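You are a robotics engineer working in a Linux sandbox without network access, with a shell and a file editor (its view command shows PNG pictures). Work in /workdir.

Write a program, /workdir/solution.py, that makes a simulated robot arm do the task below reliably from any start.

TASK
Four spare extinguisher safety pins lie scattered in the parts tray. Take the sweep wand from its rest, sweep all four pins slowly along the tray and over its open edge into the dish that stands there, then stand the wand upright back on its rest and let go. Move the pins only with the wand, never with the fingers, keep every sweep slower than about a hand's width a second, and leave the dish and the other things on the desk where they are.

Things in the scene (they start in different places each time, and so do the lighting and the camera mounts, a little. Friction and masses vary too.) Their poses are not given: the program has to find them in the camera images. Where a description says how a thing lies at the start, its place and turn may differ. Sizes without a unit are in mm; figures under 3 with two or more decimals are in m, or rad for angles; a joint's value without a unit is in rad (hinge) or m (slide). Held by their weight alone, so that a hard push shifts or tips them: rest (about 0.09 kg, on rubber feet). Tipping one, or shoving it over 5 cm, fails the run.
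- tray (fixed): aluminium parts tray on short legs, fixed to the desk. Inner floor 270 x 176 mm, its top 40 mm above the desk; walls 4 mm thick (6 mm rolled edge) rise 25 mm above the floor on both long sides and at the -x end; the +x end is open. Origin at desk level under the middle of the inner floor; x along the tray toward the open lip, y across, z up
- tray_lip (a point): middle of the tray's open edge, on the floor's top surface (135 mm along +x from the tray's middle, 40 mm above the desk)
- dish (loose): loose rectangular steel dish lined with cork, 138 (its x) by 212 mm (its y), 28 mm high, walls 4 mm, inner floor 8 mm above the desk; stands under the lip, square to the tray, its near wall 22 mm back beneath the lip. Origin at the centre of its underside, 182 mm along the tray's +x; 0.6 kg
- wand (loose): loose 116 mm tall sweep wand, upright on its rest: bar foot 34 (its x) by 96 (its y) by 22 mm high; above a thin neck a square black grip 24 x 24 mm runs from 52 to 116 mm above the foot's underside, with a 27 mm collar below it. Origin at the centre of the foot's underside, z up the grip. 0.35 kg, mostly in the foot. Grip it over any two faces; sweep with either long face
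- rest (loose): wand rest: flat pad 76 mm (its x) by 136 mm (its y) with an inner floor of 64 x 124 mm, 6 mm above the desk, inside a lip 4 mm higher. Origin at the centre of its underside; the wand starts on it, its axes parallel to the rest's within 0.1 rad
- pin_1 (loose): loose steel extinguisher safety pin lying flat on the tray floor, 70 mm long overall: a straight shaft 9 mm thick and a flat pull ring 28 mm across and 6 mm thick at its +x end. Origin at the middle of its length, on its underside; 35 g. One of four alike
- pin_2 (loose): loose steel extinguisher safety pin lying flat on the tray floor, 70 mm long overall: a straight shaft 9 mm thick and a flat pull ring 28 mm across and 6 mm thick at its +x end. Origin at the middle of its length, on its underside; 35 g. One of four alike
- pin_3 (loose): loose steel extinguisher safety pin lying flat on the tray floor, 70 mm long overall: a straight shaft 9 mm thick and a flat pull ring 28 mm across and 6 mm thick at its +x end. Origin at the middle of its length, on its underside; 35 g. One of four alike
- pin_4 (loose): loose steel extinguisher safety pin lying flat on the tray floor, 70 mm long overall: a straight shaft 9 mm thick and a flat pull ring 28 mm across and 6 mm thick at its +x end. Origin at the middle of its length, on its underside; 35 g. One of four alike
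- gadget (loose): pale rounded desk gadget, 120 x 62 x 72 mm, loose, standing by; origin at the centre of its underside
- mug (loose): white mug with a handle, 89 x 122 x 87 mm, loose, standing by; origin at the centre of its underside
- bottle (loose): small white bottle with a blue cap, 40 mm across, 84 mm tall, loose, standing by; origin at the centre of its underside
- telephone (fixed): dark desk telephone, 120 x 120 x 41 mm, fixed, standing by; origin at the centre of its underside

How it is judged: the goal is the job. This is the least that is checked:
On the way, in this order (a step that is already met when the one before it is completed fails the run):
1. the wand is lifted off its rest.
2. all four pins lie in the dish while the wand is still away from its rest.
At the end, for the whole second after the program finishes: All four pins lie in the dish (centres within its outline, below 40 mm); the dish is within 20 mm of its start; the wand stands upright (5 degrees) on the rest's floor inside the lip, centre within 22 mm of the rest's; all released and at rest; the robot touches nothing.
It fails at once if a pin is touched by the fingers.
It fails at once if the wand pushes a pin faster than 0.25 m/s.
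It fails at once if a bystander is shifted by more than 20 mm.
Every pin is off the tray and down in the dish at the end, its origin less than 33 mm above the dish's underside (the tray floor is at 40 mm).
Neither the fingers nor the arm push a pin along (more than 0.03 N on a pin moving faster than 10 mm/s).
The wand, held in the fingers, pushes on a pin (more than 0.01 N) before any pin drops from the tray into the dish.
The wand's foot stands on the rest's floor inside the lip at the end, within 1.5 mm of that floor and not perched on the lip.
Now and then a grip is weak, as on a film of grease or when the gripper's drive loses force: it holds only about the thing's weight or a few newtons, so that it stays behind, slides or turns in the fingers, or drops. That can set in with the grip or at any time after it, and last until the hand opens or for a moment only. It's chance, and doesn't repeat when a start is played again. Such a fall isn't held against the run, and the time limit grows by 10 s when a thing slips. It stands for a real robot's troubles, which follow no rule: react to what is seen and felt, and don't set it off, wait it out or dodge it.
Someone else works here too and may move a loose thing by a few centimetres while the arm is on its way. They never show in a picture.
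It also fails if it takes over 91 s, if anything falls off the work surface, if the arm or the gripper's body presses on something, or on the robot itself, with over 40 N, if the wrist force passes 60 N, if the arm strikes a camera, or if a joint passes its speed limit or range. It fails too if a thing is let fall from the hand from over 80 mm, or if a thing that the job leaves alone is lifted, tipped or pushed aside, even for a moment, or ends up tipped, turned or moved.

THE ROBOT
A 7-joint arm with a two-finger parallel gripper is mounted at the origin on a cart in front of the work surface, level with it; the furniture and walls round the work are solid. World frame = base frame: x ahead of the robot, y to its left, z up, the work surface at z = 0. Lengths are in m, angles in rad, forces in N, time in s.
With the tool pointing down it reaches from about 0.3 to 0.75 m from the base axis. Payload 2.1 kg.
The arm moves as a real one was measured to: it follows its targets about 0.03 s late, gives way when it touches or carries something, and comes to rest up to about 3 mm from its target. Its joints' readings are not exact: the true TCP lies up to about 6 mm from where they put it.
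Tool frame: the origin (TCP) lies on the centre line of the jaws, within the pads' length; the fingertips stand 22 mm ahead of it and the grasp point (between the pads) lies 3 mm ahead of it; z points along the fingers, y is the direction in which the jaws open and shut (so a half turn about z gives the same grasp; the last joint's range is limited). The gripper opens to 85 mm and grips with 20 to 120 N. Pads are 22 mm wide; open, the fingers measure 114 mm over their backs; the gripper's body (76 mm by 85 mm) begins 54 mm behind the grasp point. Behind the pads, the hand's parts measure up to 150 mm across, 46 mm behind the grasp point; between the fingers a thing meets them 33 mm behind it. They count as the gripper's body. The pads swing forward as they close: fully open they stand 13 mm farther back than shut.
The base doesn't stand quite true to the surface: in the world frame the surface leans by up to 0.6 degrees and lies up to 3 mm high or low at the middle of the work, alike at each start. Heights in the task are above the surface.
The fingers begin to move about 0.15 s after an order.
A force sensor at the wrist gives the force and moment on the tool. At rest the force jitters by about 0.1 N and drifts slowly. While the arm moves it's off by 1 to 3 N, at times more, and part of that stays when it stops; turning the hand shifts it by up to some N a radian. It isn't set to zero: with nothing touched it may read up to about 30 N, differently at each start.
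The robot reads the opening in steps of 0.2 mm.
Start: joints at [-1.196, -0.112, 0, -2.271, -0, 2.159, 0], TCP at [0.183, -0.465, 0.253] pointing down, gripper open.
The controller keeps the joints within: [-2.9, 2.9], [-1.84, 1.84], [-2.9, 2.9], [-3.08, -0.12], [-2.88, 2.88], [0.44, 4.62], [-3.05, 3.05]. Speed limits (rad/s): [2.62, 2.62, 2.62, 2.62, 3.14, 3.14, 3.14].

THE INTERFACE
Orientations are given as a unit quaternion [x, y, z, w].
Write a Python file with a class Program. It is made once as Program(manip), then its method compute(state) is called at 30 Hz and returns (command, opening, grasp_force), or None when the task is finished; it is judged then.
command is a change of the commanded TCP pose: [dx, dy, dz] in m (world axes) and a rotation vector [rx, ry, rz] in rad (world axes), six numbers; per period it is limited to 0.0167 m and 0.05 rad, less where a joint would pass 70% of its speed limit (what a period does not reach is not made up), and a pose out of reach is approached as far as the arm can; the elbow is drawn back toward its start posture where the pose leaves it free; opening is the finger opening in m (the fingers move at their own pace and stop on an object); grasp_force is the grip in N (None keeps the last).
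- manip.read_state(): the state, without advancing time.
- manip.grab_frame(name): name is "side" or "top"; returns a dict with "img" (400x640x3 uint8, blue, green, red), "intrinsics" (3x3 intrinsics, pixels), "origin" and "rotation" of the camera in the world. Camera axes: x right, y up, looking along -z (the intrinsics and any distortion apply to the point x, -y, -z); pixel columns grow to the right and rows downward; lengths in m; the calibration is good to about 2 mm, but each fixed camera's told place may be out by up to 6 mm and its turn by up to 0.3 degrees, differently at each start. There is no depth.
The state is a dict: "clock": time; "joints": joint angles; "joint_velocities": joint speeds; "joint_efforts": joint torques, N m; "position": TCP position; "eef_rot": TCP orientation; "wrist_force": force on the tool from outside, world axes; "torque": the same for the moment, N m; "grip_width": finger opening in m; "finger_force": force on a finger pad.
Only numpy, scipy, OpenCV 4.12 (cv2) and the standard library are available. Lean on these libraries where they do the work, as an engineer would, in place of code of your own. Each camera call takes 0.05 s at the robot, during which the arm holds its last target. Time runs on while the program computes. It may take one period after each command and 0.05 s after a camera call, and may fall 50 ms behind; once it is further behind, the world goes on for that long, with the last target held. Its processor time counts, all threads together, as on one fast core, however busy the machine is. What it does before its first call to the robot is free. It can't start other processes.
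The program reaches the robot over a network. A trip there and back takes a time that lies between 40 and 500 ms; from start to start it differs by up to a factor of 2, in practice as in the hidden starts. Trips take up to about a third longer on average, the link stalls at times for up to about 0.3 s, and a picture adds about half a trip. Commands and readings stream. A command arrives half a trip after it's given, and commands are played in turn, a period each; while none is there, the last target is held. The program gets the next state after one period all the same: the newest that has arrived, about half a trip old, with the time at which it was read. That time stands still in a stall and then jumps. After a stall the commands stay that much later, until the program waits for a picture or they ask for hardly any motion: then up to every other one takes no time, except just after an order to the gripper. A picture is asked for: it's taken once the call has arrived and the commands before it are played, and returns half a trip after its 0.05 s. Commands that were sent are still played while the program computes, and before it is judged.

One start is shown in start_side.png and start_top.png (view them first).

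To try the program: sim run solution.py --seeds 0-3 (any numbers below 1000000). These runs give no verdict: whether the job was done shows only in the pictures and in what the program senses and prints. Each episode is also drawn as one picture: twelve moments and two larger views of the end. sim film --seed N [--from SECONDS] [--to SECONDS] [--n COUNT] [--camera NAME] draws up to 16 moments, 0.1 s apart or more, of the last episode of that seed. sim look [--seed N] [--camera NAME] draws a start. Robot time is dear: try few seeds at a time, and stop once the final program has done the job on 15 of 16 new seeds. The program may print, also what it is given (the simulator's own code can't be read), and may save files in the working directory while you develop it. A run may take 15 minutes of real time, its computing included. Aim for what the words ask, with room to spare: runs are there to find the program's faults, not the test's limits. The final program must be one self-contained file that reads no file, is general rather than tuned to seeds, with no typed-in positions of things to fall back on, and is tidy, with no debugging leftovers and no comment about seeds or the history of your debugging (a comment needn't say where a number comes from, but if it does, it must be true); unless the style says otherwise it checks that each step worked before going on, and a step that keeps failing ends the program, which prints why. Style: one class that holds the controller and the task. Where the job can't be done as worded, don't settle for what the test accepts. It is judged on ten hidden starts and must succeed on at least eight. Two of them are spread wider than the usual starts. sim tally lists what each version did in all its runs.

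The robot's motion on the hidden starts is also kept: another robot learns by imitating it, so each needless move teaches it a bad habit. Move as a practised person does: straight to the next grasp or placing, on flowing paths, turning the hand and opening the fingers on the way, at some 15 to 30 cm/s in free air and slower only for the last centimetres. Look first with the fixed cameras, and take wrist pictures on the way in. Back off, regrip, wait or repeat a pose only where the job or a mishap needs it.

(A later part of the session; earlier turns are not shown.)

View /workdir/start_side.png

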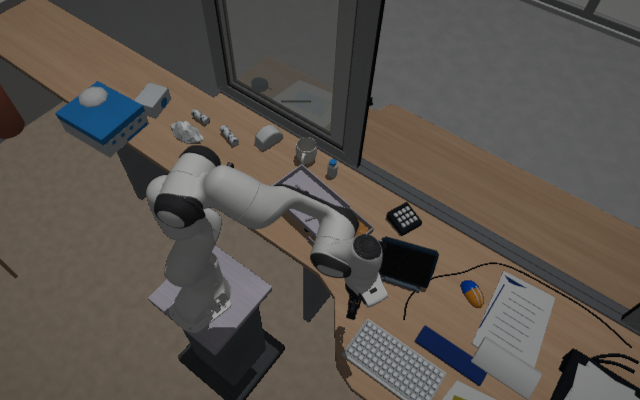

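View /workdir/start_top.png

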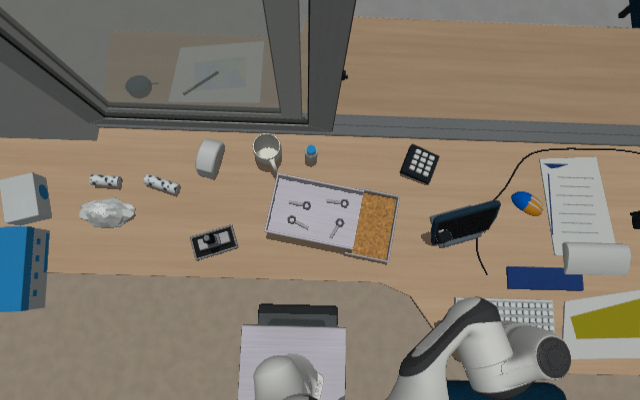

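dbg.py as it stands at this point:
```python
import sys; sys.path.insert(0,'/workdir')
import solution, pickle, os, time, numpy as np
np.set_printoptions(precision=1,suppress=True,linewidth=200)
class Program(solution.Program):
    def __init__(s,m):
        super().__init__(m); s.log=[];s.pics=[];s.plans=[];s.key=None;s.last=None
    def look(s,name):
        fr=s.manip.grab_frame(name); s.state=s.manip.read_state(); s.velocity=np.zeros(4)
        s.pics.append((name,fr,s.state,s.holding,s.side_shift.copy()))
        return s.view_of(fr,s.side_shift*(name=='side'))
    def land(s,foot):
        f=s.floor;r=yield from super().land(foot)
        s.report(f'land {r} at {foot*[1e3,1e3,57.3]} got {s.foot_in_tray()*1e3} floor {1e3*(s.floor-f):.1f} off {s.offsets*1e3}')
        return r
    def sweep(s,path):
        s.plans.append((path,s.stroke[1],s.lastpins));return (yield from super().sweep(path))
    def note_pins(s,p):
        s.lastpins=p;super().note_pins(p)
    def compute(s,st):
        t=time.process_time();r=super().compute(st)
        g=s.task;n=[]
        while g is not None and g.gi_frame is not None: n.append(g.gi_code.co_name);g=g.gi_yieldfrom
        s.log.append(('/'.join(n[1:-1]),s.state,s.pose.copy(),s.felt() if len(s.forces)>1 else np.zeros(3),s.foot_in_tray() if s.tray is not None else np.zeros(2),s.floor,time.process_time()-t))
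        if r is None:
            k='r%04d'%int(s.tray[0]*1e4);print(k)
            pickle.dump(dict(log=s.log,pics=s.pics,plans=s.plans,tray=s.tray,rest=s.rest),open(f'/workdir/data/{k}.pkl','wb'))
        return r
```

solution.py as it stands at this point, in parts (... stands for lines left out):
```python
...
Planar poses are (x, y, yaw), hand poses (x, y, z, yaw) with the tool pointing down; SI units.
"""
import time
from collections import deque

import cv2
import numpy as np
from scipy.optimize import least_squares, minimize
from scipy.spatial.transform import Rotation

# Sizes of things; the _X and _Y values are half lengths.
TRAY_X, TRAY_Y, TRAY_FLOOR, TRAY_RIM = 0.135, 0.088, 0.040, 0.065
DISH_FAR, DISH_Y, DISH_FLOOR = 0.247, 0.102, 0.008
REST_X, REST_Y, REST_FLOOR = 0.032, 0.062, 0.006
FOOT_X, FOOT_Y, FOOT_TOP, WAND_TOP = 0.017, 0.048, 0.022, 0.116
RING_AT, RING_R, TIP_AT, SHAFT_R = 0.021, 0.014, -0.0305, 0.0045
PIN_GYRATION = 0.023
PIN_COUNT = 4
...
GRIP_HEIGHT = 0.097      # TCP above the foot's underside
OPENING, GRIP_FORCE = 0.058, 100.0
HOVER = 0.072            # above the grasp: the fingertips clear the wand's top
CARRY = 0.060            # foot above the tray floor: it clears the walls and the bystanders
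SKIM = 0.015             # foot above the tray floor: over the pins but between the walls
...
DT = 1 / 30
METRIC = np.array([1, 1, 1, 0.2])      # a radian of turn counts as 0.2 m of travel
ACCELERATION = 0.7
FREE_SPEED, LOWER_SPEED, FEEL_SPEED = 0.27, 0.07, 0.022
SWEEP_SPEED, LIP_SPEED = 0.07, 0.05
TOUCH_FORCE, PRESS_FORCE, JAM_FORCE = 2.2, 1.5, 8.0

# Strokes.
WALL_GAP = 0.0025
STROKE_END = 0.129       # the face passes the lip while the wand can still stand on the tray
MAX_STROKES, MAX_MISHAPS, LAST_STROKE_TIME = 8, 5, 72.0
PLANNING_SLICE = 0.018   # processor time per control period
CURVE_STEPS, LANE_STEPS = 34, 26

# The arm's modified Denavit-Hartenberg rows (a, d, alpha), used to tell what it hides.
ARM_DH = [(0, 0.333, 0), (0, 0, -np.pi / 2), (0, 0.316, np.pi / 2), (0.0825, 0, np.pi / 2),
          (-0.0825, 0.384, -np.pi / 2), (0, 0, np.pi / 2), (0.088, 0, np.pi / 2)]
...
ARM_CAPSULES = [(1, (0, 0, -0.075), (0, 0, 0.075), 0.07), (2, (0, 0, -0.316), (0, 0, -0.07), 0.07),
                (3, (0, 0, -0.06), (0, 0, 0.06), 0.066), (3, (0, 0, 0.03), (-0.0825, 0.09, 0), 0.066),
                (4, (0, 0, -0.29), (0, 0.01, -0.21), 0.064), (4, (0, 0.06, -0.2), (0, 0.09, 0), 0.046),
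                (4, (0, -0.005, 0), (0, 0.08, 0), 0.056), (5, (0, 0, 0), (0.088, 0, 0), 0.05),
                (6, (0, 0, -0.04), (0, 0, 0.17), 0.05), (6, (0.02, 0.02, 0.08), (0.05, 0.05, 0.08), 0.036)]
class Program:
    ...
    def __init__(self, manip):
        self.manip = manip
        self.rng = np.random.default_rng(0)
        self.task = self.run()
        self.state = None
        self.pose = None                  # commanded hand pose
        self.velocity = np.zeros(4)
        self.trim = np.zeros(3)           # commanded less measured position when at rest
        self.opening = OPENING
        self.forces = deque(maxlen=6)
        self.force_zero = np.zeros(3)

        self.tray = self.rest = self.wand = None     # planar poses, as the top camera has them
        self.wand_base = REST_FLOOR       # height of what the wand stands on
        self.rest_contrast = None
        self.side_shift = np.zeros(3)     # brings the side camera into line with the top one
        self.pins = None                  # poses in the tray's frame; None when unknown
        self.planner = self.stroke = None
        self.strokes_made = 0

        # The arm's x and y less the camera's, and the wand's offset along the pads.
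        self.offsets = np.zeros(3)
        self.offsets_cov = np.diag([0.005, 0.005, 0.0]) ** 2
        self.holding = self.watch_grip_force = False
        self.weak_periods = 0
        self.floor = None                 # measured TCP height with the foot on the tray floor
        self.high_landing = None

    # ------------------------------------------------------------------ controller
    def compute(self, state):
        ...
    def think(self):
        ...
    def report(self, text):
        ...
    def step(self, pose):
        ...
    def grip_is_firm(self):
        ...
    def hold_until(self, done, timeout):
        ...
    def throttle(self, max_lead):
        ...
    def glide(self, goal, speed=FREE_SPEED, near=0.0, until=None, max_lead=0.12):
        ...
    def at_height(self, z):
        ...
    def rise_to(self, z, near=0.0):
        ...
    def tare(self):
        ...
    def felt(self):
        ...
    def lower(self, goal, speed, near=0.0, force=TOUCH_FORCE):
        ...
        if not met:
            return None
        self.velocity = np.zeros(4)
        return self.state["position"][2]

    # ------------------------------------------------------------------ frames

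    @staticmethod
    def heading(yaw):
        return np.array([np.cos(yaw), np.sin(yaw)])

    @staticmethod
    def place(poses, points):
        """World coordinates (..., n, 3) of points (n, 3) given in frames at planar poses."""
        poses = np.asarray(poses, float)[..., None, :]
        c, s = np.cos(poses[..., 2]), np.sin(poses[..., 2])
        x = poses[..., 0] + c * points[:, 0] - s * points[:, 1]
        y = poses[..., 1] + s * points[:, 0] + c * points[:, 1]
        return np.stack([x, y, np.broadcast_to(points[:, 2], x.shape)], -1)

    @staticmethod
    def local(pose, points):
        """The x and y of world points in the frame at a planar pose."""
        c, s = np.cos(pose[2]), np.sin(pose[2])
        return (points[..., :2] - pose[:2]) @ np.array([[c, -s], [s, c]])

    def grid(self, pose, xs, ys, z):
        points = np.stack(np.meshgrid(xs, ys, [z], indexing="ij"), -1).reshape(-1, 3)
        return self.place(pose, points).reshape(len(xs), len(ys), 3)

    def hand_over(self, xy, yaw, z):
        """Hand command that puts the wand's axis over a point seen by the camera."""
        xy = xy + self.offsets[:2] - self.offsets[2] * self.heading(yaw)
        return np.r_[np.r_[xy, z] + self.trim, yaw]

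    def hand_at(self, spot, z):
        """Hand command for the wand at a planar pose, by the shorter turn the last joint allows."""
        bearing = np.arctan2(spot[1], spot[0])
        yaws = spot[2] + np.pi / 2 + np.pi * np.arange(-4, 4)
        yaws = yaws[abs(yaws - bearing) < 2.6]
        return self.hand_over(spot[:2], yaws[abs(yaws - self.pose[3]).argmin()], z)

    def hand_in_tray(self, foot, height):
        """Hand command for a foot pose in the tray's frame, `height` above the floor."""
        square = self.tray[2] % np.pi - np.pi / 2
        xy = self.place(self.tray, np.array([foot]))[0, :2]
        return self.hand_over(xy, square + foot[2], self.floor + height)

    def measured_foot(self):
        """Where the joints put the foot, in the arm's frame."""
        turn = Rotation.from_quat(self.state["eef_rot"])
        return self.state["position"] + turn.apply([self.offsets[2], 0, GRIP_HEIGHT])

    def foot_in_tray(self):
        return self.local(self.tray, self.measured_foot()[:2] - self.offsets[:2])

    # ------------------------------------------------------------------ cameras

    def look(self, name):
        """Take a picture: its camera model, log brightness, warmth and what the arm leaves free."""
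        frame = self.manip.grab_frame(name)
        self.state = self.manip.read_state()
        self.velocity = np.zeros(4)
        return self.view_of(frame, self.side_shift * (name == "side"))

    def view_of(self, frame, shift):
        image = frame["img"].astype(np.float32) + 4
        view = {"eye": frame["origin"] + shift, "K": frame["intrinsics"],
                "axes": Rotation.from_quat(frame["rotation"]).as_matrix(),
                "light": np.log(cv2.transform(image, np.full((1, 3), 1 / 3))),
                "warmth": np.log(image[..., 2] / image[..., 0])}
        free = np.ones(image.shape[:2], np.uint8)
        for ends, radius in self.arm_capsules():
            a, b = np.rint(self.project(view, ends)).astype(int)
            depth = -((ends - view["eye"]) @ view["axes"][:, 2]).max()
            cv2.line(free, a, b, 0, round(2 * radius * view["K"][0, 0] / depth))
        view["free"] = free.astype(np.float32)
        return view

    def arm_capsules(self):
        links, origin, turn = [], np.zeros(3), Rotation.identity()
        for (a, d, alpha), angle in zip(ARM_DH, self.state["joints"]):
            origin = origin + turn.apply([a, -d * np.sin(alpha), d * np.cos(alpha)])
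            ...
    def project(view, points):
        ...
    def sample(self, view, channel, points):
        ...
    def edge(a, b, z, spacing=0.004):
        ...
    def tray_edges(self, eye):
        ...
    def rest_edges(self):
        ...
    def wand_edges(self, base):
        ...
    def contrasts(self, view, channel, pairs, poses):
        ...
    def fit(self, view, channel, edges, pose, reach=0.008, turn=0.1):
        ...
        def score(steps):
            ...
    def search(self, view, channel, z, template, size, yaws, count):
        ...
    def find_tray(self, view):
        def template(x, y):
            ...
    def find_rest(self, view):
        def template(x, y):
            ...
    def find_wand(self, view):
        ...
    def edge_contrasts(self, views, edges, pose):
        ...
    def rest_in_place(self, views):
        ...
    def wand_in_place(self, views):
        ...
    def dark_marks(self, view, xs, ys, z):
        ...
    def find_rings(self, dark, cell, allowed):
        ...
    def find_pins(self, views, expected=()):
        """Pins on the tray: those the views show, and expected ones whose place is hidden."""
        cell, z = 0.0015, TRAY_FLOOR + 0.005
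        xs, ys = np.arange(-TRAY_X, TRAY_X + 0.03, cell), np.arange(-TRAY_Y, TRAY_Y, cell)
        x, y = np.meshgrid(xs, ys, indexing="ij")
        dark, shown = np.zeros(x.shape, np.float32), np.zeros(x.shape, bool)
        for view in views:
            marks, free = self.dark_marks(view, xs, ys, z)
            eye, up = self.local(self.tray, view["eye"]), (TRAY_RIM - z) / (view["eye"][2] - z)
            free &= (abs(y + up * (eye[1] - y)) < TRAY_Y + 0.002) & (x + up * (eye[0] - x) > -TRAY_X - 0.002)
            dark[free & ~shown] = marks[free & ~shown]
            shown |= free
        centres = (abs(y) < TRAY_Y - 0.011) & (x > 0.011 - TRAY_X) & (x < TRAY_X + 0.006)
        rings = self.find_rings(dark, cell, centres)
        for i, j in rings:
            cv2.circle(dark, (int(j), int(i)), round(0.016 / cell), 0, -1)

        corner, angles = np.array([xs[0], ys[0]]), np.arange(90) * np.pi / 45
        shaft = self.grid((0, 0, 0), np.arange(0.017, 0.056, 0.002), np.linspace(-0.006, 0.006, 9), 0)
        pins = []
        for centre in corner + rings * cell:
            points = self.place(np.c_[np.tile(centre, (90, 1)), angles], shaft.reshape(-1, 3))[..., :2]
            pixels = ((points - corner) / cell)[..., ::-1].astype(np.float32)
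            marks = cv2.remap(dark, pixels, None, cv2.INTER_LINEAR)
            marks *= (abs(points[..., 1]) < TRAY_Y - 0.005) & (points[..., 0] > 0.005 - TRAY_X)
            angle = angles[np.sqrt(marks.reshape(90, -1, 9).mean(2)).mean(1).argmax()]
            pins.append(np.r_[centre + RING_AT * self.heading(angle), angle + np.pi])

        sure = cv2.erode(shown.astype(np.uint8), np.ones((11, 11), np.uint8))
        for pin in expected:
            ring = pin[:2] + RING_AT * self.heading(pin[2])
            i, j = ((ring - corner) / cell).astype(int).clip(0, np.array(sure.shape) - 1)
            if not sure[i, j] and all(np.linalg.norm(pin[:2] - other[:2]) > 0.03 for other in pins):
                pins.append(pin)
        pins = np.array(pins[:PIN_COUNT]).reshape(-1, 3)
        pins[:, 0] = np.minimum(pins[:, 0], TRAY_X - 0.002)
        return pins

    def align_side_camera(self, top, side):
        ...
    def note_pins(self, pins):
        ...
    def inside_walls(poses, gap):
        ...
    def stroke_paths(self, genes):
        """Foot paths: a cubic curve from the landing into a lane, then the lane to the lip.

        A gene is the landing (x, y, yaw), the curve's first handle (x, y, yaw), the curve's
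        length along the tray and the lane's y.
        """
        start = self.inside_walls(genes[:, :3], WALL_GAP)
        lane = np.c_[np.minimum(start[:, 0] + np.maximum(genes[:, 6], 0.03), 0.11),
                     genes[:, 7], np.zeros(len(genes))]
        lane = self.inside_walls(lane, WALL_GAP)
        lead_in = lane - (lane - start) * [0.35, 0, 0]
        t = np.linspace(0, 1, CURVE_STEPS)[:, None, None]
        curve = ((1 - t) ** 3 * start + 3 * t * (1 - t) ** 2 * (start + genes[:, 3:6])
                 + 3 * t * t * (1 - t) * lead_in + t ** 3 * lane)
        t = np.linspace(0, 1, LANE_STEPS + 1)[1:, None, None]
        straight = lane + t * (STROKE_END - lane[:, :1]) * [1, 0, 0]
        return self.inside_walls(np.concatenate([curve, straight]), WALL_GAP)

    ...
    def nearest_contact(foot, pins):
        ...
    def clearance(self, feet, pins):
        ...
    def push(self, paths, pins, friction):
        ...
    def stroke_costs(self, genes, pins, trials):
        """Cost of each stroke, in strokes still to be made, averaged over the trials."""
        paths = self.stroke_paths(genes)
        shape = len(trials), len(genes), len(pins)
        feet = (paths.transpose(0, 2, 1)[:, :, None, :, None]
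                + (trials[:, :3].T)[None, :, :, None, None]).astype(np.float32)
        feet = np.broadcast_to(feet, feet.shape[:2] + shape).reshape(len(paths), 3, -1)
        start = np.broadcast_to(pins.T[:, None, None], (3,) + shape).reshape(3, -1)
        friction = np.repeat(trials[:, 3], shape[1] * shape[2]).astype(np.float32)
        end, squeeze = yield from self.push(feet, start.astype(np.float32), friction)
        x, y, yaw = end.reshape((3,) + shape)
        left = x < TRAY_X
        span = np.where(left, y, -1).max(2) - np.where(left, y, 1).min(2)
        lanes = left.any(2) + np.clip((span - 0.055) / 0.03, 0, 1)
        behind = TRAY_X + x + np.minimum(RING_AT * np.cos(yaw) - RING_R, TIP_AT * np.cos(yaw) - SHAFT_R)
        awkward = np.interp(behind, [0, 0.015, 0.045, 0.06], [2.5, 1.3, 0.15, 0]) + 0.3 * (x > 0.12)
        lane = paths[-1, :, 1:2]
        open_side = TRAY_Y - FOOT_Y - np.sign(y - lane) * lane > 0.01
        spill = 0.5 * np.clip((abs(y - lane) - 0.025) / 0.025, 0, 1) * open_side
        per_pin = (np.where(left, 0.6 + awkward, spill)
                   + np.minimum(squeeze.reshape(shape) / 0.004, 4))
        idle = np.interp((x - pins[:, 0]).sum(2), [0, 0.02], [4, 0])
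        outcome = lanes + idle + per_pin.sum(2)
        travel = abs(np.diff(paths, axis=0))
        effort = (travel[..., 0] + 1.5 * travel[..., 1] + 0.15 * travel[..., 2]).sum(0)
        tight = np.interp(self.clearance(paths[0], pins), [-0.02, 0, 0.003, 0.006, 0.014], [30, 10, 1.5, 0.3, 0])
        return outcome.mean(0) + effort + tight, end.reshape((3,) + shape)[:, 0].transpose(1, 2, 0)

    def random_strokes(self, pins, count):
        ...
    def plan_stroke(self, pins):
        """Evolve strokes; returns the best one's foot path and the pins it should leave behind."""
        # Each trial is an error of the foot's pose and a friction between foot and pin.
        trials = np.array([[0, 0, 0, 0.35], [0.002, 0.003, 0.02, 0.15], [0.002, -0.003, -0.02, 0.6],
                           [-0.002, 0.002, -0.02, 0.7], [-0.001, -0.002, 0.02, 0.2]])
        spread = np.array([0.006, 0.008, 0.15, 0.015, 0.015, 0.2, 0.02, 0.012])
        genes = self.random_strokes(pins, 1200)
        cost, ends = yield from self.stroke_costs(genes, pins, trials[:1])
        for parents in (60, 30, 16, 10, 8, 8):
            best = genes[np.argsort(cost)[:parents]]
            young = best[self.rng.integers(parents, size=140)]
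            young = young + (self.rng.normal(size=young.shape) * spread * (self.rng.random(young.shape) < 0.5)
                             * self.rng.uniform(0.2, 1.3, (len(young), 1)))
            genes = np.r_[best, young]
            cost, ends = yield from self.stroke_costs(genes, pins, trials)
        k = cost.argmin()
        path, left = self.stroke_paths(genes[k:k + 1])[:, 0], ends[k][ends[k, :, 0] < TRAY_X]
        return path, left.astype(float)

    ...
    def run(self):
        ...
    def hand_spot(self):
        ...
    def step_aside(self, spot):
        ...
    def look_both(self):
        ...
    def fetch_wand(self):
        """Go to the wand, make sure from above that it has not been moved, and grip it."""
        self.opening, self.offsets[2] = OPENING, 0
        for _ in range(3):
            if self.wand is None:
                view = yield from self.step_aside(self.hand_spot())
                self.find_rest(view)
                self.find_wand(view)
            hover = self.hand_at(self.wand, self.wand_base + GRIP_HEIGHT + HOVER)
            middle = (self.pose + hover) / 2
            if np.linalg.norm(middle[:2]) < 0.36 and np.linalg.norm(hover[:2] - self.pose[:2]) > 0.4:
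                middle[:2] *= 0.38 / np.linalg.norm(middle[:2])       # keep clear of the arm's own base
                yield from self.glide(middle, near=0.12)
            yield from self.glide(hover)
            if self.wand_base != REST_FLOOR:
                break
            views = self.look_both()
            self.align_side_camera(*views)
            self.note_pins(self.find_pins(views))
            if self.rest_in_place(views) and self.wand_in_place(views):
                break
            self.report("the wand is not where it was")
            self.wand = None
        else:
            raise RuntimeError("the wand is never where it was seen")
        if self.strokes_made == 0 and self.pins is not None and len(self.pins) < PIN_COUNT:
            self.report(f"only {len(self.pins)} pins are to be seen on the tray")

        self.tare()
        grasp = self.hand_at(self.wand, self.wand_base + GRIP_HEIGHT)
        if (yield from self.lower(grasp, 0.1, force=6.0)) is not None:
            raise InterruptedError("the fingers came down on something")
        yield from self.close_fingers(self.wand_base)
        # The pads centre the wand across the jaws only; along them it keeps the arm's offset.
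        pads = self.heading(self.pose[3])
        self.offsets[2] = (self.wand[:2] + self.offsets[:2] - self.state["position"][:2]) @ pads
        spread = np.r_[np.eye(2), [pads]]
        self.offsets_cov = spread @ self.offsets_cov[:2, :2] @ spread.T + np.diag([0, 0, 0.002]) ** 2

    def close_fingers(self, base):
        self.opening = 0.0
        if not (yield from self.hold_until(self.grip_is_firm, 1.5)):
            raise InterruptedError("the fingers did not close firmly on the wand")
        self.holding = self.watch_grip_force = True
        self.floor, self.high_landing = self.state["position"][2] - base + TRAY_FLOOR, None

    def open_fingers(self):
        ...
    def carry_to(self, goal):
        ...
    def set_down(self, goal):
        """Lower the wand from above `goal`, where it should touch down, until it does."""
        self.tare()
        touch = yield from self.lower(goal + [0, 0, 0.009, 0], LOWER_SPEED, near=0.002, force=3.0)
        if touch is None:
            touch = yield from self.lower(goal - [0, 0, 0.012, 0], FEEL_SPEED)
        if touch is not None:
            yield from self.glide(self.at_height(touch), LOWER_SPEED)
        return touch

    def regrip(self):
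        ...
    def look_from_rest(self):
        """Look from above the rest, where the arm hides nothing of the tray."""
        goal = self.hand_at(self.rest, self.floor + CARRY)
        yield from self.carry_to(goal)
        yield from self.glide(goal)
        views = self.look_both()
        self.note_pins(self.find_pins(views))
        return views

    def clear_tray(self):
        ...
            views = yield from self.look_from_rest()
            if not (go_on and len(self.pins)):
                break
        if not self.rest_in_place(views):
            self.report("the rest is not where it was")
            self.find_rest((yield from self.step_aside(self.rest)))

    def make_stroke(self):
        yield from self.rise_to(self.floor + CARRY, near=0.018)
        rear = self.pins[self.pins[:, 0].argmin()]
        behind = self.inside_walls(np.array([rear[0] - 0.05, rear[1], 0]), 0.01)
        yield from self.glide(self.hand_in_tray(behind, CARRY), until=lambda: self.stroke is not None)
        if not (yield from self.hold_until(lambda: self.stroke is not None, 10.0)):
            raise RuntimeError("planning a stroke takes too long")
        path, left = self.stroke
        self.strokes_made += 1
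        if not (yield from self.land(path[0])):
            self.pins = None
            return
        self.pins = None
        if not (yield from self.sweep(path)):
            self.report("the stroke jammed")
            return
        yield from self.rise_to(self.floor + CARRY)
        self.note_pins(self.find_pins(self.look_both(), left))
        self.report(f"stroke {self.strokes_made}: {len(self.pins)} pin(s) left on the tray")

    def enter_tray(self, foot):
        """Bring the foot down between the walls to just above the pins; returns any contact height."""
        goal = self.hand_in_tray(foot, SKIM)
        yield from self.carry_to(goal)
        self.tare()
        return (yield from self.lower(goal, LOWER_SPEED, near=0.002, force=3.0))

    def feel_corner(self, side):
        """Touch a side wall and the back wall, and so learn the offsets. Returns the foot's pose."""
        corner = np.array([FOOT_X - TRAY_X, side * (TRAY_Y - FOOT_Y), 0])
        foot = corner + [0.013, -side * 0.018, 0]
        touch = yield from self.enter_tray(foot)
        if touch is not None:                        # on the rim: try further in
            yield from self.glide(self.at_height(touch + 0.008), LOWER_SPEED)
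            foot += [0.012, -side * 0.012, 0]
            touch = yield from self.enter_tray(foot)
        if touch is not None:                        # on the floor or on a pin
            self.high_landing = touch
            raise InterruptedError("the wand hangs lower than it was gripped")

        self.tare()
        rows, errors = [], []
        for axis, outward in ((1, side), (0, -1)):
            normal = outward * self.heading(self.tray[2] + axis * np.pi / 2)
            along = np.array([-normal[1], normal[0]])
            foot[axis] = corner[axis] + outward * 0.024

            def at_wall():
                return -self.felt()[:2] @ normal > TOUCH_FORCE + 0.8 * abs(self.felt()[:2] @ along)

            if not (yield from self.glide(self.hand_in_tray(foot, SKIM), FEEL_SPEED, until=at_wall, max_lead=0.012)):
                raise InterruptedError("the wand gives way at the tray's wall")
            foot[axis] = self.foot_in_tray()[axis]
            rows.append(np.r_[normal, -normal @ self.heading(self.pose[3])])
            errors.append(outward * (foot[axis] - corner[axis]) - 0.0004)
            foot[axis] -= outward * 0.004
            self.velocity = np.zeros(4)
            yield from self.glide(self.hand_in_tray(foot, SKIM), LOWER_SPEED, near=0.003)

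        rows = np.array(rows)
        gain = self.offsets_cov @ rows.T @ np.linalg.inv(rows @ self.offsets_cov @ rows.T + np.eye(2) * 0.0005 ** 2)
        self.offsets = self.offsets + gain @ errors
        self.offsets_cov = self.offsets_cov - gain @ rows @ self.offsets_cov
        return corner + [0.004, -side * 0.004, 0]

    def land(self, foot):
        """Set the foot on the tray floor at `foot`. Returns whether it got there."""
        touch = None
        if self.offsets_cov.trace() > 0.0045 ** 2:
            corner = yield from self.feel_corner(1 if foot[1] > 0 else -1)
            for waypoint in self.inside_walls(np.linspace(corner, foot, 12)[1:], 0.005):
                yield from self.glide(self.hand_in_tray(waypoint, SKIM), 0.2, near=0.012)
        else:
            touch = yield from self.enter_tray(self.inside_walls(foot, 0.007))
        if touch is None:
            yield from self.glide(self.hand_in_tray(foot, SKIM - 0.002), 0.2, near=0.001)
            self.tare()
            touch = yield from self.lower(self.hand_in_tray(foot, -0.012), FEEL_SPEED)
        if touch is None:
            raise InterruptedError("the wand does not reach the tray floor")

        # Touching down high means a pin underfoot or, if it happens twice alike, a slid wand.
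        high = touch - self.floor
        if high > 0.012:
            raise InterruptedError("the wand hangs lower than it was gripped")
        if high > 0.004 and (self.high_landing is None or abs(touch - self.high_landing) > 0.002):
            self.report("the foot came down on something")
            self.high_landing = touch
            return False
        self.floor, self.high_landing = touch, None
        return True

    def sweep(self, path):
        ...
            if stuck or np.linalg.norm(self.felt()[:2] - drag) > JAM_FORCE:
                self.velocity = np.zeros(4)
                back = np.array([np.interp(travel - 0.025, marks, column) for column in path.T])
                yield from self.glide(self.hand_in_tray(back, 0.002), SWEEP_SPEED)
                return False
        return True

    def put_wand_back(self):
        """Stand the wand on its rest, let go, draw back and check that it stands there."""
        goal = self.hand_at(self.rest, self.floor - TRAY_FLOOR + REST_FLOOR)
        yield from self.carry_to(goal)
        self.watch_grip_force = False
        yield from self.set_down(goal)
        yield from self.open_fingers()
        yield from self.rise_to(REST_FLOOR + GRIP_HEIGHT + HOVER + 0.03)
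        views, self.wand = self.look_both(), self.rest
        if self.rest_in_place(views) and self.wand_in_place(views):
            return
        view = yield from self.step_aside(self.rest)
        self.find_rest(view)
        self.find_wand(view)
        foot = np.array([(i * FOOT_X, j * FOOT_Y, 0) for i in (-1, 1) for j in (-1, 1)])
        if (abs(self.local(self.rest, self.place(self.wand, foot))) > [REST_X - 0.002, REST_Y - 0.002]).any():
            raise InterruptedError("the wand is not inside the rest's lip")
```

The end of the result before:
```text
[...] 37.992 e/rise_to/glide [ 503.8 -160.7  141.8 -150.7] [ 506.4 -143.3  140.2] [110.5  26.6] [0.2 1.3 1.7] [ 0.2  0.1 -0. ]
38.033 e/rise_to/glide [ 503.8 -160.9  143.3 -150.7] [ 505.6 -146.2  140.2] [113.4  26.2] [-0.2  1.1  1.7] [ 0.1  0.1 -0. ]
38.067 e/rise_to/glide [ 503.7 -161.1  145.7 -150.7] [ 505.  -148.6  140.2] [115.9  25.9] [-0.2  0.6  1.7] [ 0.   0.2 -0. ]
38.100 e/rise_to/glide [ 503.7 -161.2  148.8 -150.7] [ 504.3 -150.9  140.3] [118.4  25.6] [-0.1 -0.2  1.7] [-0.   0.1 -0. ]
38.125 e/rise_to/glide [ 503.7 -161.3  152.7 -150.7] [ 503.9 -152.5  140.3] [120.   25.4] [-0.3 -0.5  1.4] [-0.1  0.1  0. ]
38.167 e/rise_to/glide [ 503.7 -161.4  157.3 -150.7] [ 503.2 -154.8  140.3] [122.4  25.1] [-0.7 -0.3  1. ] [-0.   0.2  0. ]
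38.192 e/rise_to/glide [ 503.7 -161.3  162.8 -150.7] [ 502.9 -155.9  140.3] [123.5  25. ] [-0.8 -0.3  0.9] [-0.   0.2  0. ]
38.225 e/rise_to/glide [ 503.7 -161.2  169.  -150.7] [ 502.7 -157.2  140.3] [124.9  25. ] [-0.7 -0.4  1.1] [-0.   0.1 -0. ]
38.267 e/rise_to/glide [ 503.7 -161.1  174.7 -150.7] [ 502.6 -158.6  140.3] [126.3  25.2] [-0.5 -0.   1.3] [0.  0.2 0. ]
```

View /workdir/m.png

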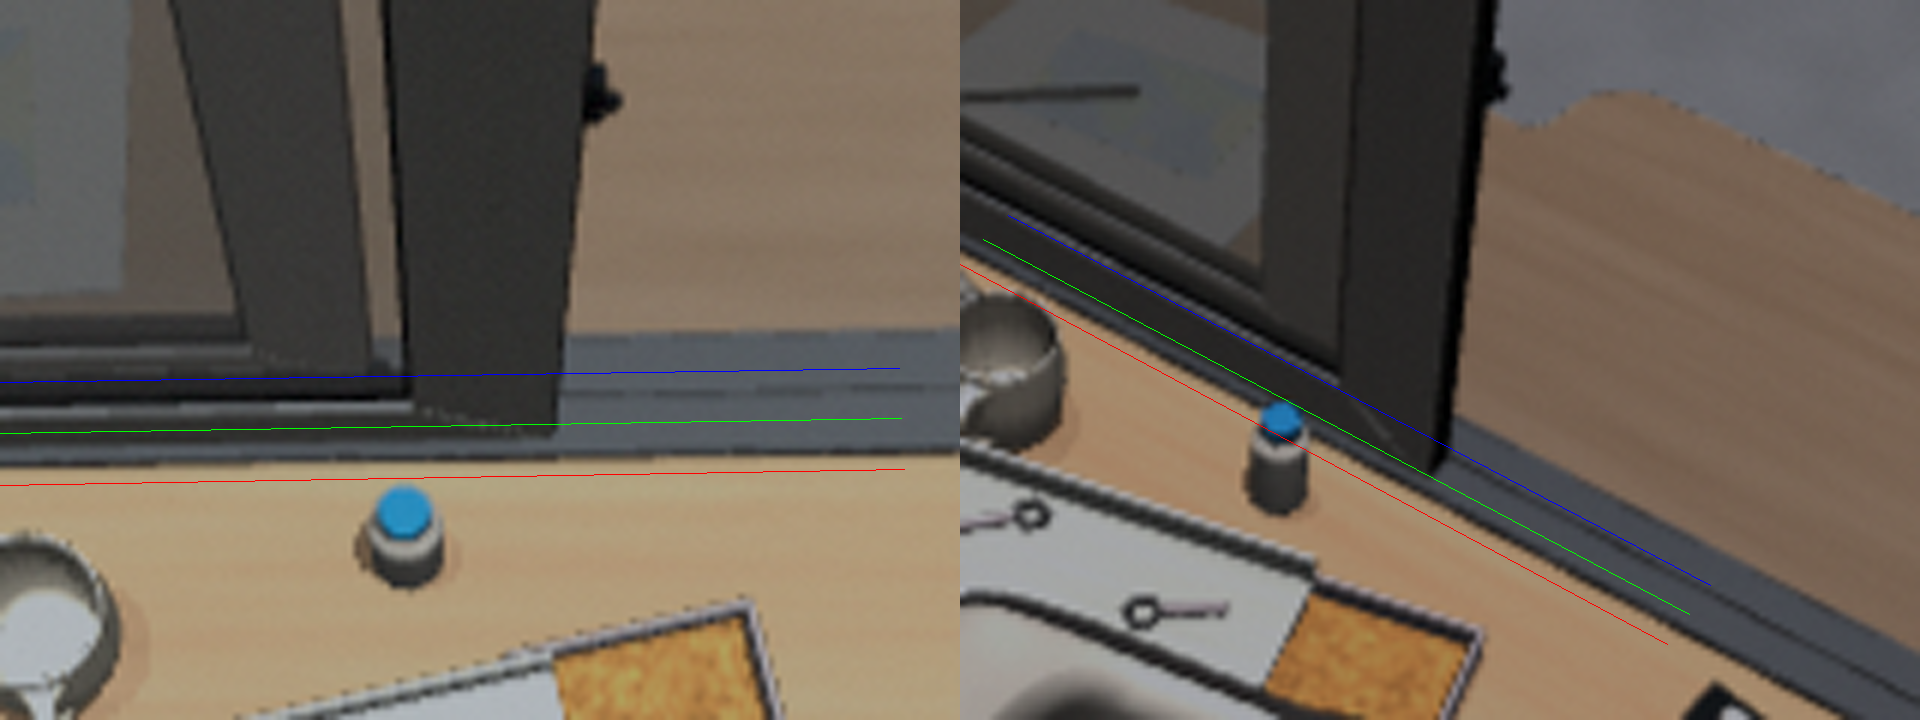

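```bash
cd /workdir; cat > ed.py <<'E'
def edit(pairs,f='solution.py'):
    s=open(f).read()
    for a,b in pairs:
        if isinstance(a,tuple):
            i=s.index(a[0]);j=s.index(a[1],i);s=s[:i]+b+s[j:]
        else:
            assert s.count(a)==1,(s.count(a),a);s=s.replace(a,b)
    open(f,'w').write(s)
E
python3 - <<'E'
from ed import edit
edit([
("STROKE_END = 0.129       # the face passes the lip while the wand can still stand on the tray\n",
 "STROKE_END = 0.150       # far enough past the lip to topple a pin that goes over end first\nREACH = 0.76             # no part of the wrist goes further ahead: a window stands behind the desk\n"),
("        self.holding = self.watch_grip_force = False\n","        self.holding = self.watch_grip_force = False\n        self.grasp_yaw = None\n"),
("""        self.high_landing = None

    # ---""","""        self.floor_felt, self.high_landing = False, None

    # ---"""),
("""        lead_in = lane - (lane - start) * [0.35, 0, 0]
""","""        lead_in = lane - (lane - start) * [0.35, 0, 0]
        handle = start + genes[:, 3:6]
        handle[:, 0] = np.minimum(handle[:, 0], lead_in[:, 0])
"""),
("** 2 * (start + genes[:, 3:6])","** 2 * handle"),
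("""        outcome = lanes + idle + per_pin.sum(2)
""","""        # The model leaves out pins jostling each other, so a heap needs a wall alongside.
        heap = np.maximum((~left).sum(2) - 1, 0) * np.interp(abs(lane[:, 0]), [0.02, 0.035], [0.8, 0.05])
        outcome = lanes + idle + heap + per_pin.sum(2)
"""),
("""        return outcome.mean(0) + effort + tight, end.reshape((3,) + shape)[:, 0].transpose(1, 2, 0)
""","""        ahead = self.place(self.tray, paths.reshape(-1, 3))[:, 0].reshape(paths.shape[:2])
        wrist = ahead + np.maximum(0.05, 0.035 + 0.07 * np.cos(self.square_yaw() + paths[..., 2] - np.pi / 4))
        too_far = 100 * np.maximum(wrist.max(0) - REACH, 0)
        return outcome.mean(0) + effort + tight + too_far, end.reshape((3,) + shape).transpose(2, 3, 1, 0)
"""),
('''"""Cost of each stroke, in strokes still to be made, averaged over the trials."""''',
 '''"""Cost of each stroke, in about the strokes still to be made, and where it leaves the pins.

        The cost is the mean over the trials; the pins' poses are indexed (stroke, pin, trial).
        """'''),
("travel[..., 0] + 1.5 * travel[..., 1] + 0.15 * travel[..., 2]","travel[..., 0] + 2 * travel[..., 1] + 0.2 * travel[..., 2]"),
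("the pins it should leave behind","the pins it may leave behind"),
("""            genes = np.r_[best, young]
""","""            young[:20, [2, 4, 5]], young[:20, 1] = 0, young[:20, 7]       # straightened variants
            genes = np.r_[best, young]
"""),
(("        path, left = self.stroke_paths(genes[k","    # -----"),"""        left = [poses[poses[:, 0] < TRAY_X][0] for poses in ends[k] if (poses[:, 0] < TRAY_X).any()]
        return self.stroke_paths(genes[k:k + 1])[:, 0], left

"""),
("""    def hand_in_tray(self, foot, height):""",'''    def square_yaw(self):
        """Hand yaw at which the foot's long face is square to the tray."""
        return self.tray[2] % np.pi - np.pi / 2

    def hand_in_tray(self, foot, height):'''),
("""        square = self.tray[2] % np.pi - np.pi / 2
""",""),
("square + foot[2]","self.square_yaw() + foot[2]"),
("""        sure = cv2.erode(""","""        # A pin that leans from the dish on to the lip shows as a mark just there.
        at_lip, further_in = [(abs(xs - middle) < 0.003) for middle in (TRAY_X - 0.005, TRAY_X - 0.03)]
        marks = np.convolve(dark[at_lip].mean(0) - dark[further_in].mean(0), np.ones(9) / 9, "same")
        marks *= shown[at_lip | further_in].all(0) & (abs(ys) < TRAY_Y - 0.006)
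        if not pins and len(views) == 1 and marks.max() > 0.1:
            pins.append(np.array([TRAY_X, ys[marks.argmax()], 0]))

        sure = cv2.erode("""),
("""        pads = self.heading(self.pose[3])
""","""        self.grasp_yaw, pads = self.pose[3], self.heading(self.pose[3])
"""),
("""        self.floor, self.high_landing = self.state["position"][2] - base + TRAY_FLOOR, None
""","""        self.floor = self.state["position"][2] - base + TRAY_FLOOR
        self.floor_felt, self.high_landing = False, None
"""),
(("    def make_stroke","    def enter_tray"),'''    def make_stroke(self):
        """Land, sweep and look. If anything goes amiss the pins' places become unknown."""
        yield from self.rise_to(self.floor + CARRY, near=0.018)
        rear = self.pins[self.pins[:, 0].argmin()]
        behind = self.inside_walls(np.array([rear[0] - 0.05, rear[1], 0]), 0.01)
        yield from self.glide(self.hand_in_tray(behind, CARRY), until=lambda: self.stroke is not None)
        if not (yield from self.hold_until(lambda: self.stroke is not None, 10.0)):
            raise RuntimeError("planning a stroke takes too long")
        path, left = self.stroke
        self.strokes_made += 1
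        touch = yield from self.land(path[0])
        self.pins = None
        if touch is None:
            self.report("the foot came down on something")
        elif not (yield from self.sweep(path, touch - self.floor)):
            self.report("the stroke jammed")
        else:
            yield from self.glide(self.hand_in_tray(path[-1] + [0.025, 0, 0], CARRY), 0.14)
            self.note_pins(self.find_pins(self.look_both(), left))
            self.report(f"stroke {self.strokes_made}: {len(self.pins)} pin(s) left on the tray")

'''),
(("    def feel_corner","        self.tare()\n        rows"),'''    def feel_corner(self, landing):
        """Touch the side wall and the back wall nearest the landing, and so learn the offsets.

        The hand must be well turned from the grasp, or the offset along the pads cannot be told
        from the arm's. Returns the foot's pose afterwards.
        """
        side, turned = np.copysign(1, landing[1]), self.square_yaw() - self.grasp_yaw
        yaw = np.copysign(max(1.1, np.sign(turned) * (turned + landing[2])), turned) - turned
        corner = self.inside_walls(np.array([-1, side, yaw]), 0)
        foot = corner + [0.013, -side * 0.018, 0]
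        touch = yield from self.enter_tray(foot)
        if touch is not None:                        # on the rim: try further in
            yield from self.glide(self.at_height(touch + 0.008), LOWER_SPEED)
            foot += [0.012, -side * 0.012, 0]
            touch = yield from self.enter_tray(foot)
        if touch is not None:
            raise InterruptedError("the wand hangs lower than it was gripped")

'''),
(("    def land(self","    def put_wand_back"),'''    @staticmethod
    def ruler(path):
        """A foot path's length, as an upper bound on any corner's travel, and the pose at a travel."""
        moves = np.diff(path, axis=0)
        lengths = np.linalg.norm(moves[:, :2], axis=1) + np.hypot(FOOT_X, FOOT_Y) * abs(moves[:, 2])
        marks = np.r_[0, np.cumsum(lengths + 1e-9)]
        return marks[-1], interp1d(marks, path, axis=0, bounds_error=False, fill_value=(path[0], path[-1]))

    def skim(self, start, end):
        """Take the foot from pose to pose above the pins, keeping clear of the walls."""
        length, pose_at = self.ruler(self.inside_walls(np.linspace(start, end, 20), 0.004))
        seconds = 0.3 + max(length / 0.14, abs(end[2] - start[2]) / 0.9)
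        for u in np.linspace(0, 1, round(seconds / DT))[1:]:
            yield from self.step(self.hand_in_tray(pose_at(length * u * u * (3 - 2 * u)), SKIM))

    def land(self, foot):
        """Set the foot on the tray floor. Returns the TCP's height then, or None if it is not down."""
        touch = None
        if self.offsets_cov.trace() > 0.0045 ** 2:
            corner = yield from self.feel_corner(foot)
            yield from self.glide(self.hand_in_tray(corner, SKIM), LOWER_SPEED, near=0.0005)
            yield from self.skim(corner, foot)
        else:
            touch = yield from self.enter_tray(self.inside_walls(foot, 0.007))
        if touch is None:
            yield from self.glide(self.hand_in_tray(foot, SKIM - 0.003), LOWER_SPEED, near=0.001)
            self.tare()
            touch = yield from self.lower(self.hand_in_tray(foot, -0.012), FEEL_SPEED)
        if touch is None:
            raise InterruptedError("the wand does not reach the tray floor")

        # Touching down high means a pin underfoot or, if it happens twice alike, a slid wand.
        high = touch - self.floor
        if high > 0.012:
            raise InterruptedError("the wand hangs lower than it was gripped")
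        if high > 0.0043 and (self.high_landing is None or abs(touch - self.high_landing) > 0.002):
            self.high_landing = touch
            return None
        if not self.floor_felt or self.high_landing is not None:
            self.floor, self.floor_felt, self.high_landing = touch, True, None
        return touch

    def sweep(self, path, level):
        """Draw the foot along the path, lightly on the floor. Returns False if it jams."""
        length, pose_at = self.ruler(path)
        height, press = self.pose[2] - self.trim[2] - self.floor, level - 0.0008
        travel, speed, drag, trail = 0.0, 0.0, self.felt()[:2], deque(maxlen=45)
        while travel < length:
            limit = np.interp(length - travel, [0.06, 0.09], [LIP_SPEED, SWEEP_SPEED])
            speed = min(speed + 0.2 * DT, limit * self.throttle(0.024))
            travel += speed * DT
            foot = pose_at(travel)
            if len(trail) > 10 and foot[0] < TRAY_X:
                press += 0.0006 * DT * np.clip(self.felt()[2] - PRESS_FORCE, -3, 6)
                press = np.clip(press, level - 0.004, level + 0.003)
            height += 0.4 * (press - height)
            yield from self.step(self.hand_in_tray(foot, height))
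            trail.append(travel)
            drag = drag + 0.04 * (self.felt()[:2] - drag)
            stuck = len(trail) == trail.maxlen and travel - trail[0] < 0.003
            if stuck or np.linalg.norm(self.felt()[:2] - drag) > JAM_FORCE:
                self.velocity = np.zeros(4)
                yield from self.glide(self.hand_in_tray(pose_at(travel - 0.025), level + 0.002), SWEEP_SPEED)
                return False
        return True

'''),
("from scipy.optimize","from scipy.interpolate import interp1d\nfrom scipy.optimize"),
("""        views = self.look_both()
        self.note_pins(self.find_pins(views))
        return views""","""        views = self.look_both()
        self.note_pins(self.find_pins(views[:1]))
        return views"""),
("if not pins and len(views) == 1 and marks.max() > 0.1:","if not pins and len(views) == 1 and marks.max() > 0.1:  #"),
])
edit([("s.report(f'land {r} at","s.report(f'land {1e3*((r or 0)-f):.1f} at"),(" floor {1e3*(s.floor-f):.1f}",""),("def sweep(s,path)","def sweep(s,path,l)"),("super().sweep(path)","super().sweep(path,l)")],'dbg.py')
E
cat > t3.py <<'E'
# lip-mark and dish-ring scores on saved pictures
import pickle,glob,sys,re,numpy as np
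src=open('solution.py').read().replace("        if not pins and len(views)","        self.mk=marks.max()\n        if not pins and len(views)")
exec(src)
for k in sorted(glob.glob('data/r*.pkl')):
    d=pickle.load(open(k,'rb'));p=Program(None);p.tray=d['tray'];o=[]
    for name,fr,st,hold,sh in d['pics']:
        if name!='top' or st['position'][1]<.15: continue
        p.state=st;p.holding=hold;v=p.view_of(fr,0);n=len(p.find_pins([v]))
        xs,ys=np.arange(.12,.26,.0015),np.arange(-.115,.115,.0015);dark,fr=p.dark_marks(v,xs,ys,.013)
        o.append((n,round(float(p.mk),3),len(p.find_rings(dark,.0015,(xs[:,None]>.135)&(xs[:,None]<.24)&(abs(ys)<.095)))))
    print(k,o)
E
python3 t3.py; sim run dbg.py --seeds 0-3
```

```text
data/r4874.pkl [(4, -0.0, 0), (1, 0.125, 4), (0, -0.0, 4), (0, -0.0, 4)]
data/r5145.pkl [(4, 0.0, 0), (1, 0.172, 4), (1, 0.178, 4)]
seed 0: ran (37.55 s, 0.14 s of it while the program computed)
  peaks (forces smoothed over 0.04 s; joint_speed as a share of its limit): {'wrist_N': 12.8, 'joint_speed': 0.42}
  printed:
     12.8 s  land 1.3 at [-112.8  -27.9    0. ] got [-111.1  -29.2] off [-6.2  7.4 -5.9]
     18.5 s  stroke 1: 2 pin(s) left on the tray
     21.6 s  land -0.2 at [-115.5   35.8    0. ] got [-113.7   35.6] off [-6.2  7.4 -5.9]
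     27.7 s  stroke 2: 0 pin(s) left on the tray
     36.2 s  done: the tray is clear and the wand stands on its rest
    r5289
seed 1: ran (32.89 s, 0.38 s of it while the program computed)
  peaks (forces smoothed over 0.04 s; joint_speed as a share of its limit): {'wrist_N': 7.7, 'joint_speed': 0.45}
  printed:
     12.1 s  land 0.7 at [-115.5  -35.     0. ] got [-114.6  -37.3] off [ 4.7 -5.2  3.5]
     17.7 s  stroke 1: 1 pin(s) left on the tray
     20.3 s  land 0.2 at [-19.6   0.5   0. ] got [-19.3  -0.6] off [ 4.7 -5.2  3.5]
     24.5 s  stroke 2: 0 pin(s) left on the tray
     31.5 s  done: the tray is clear and the wand stands on its rest
    r5553
seed 2: ran (36.19 s, 0.18 s of it while the program computed)
  peaks (forces smoothed over 0.04 s; joint_speed as a share of its limit): {'wrist_N': 11.41, 'joint_speed': 0.39}
  printed:
     12.6 s  land 1.5 at [-115.3   18.6   -0.2] got [-113.8   17.3] off [-7.3  6.7 -2. ]
     18.1 s  stroke 1: 2 pin(s) left on the tray
     21.4 s  land -0.1 at [-79.5 -36.    0. ] got [-78.7 -36.1] off [-7.3  6.7 -2. ]
     26.5 s  stroke 2: 0 pin(s) left on the tray
     34.8 s  done: the tray is clear and the wand stands on its rest
    r5633
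seed 3: ran (36.31 s, 0.18 s of it while the program computed)
  peaks (forces smoothed over 0.04 s; joint_speed as a share of its limit): {'wrist_N': 6.83, 'joint_speed': 0.47}
  printed:
     13.9 s  land 1.4 at [-80.5 -68.5  90. ] got [-80.1 -70.5] off [-3.3  8.3 -7.4]
     20.6 s  stroke 1: 2 pin(s) left on the tray
     23.6 s  land -0.5 at [-115.5   35.5    0. ] got [-114.6   34.4] off [-3.3  8.3 -7.4]
     28.9 s  stroke 2: 0 pin(s) left on the tray
     35.0 s  done: the tray is clear and the wand stands on its rest
    r5250
seed 0 drawn, picture: /workdir/pics/film_20_0.png
seed 1 drawn, picture: /workdir/pics/film_20_1.png
seed 2 drawn, picture: /workdir/pics/film_20_2.png
seed 3 drawn, picture: /workdir/pics/film_20_3.png
4 run
```

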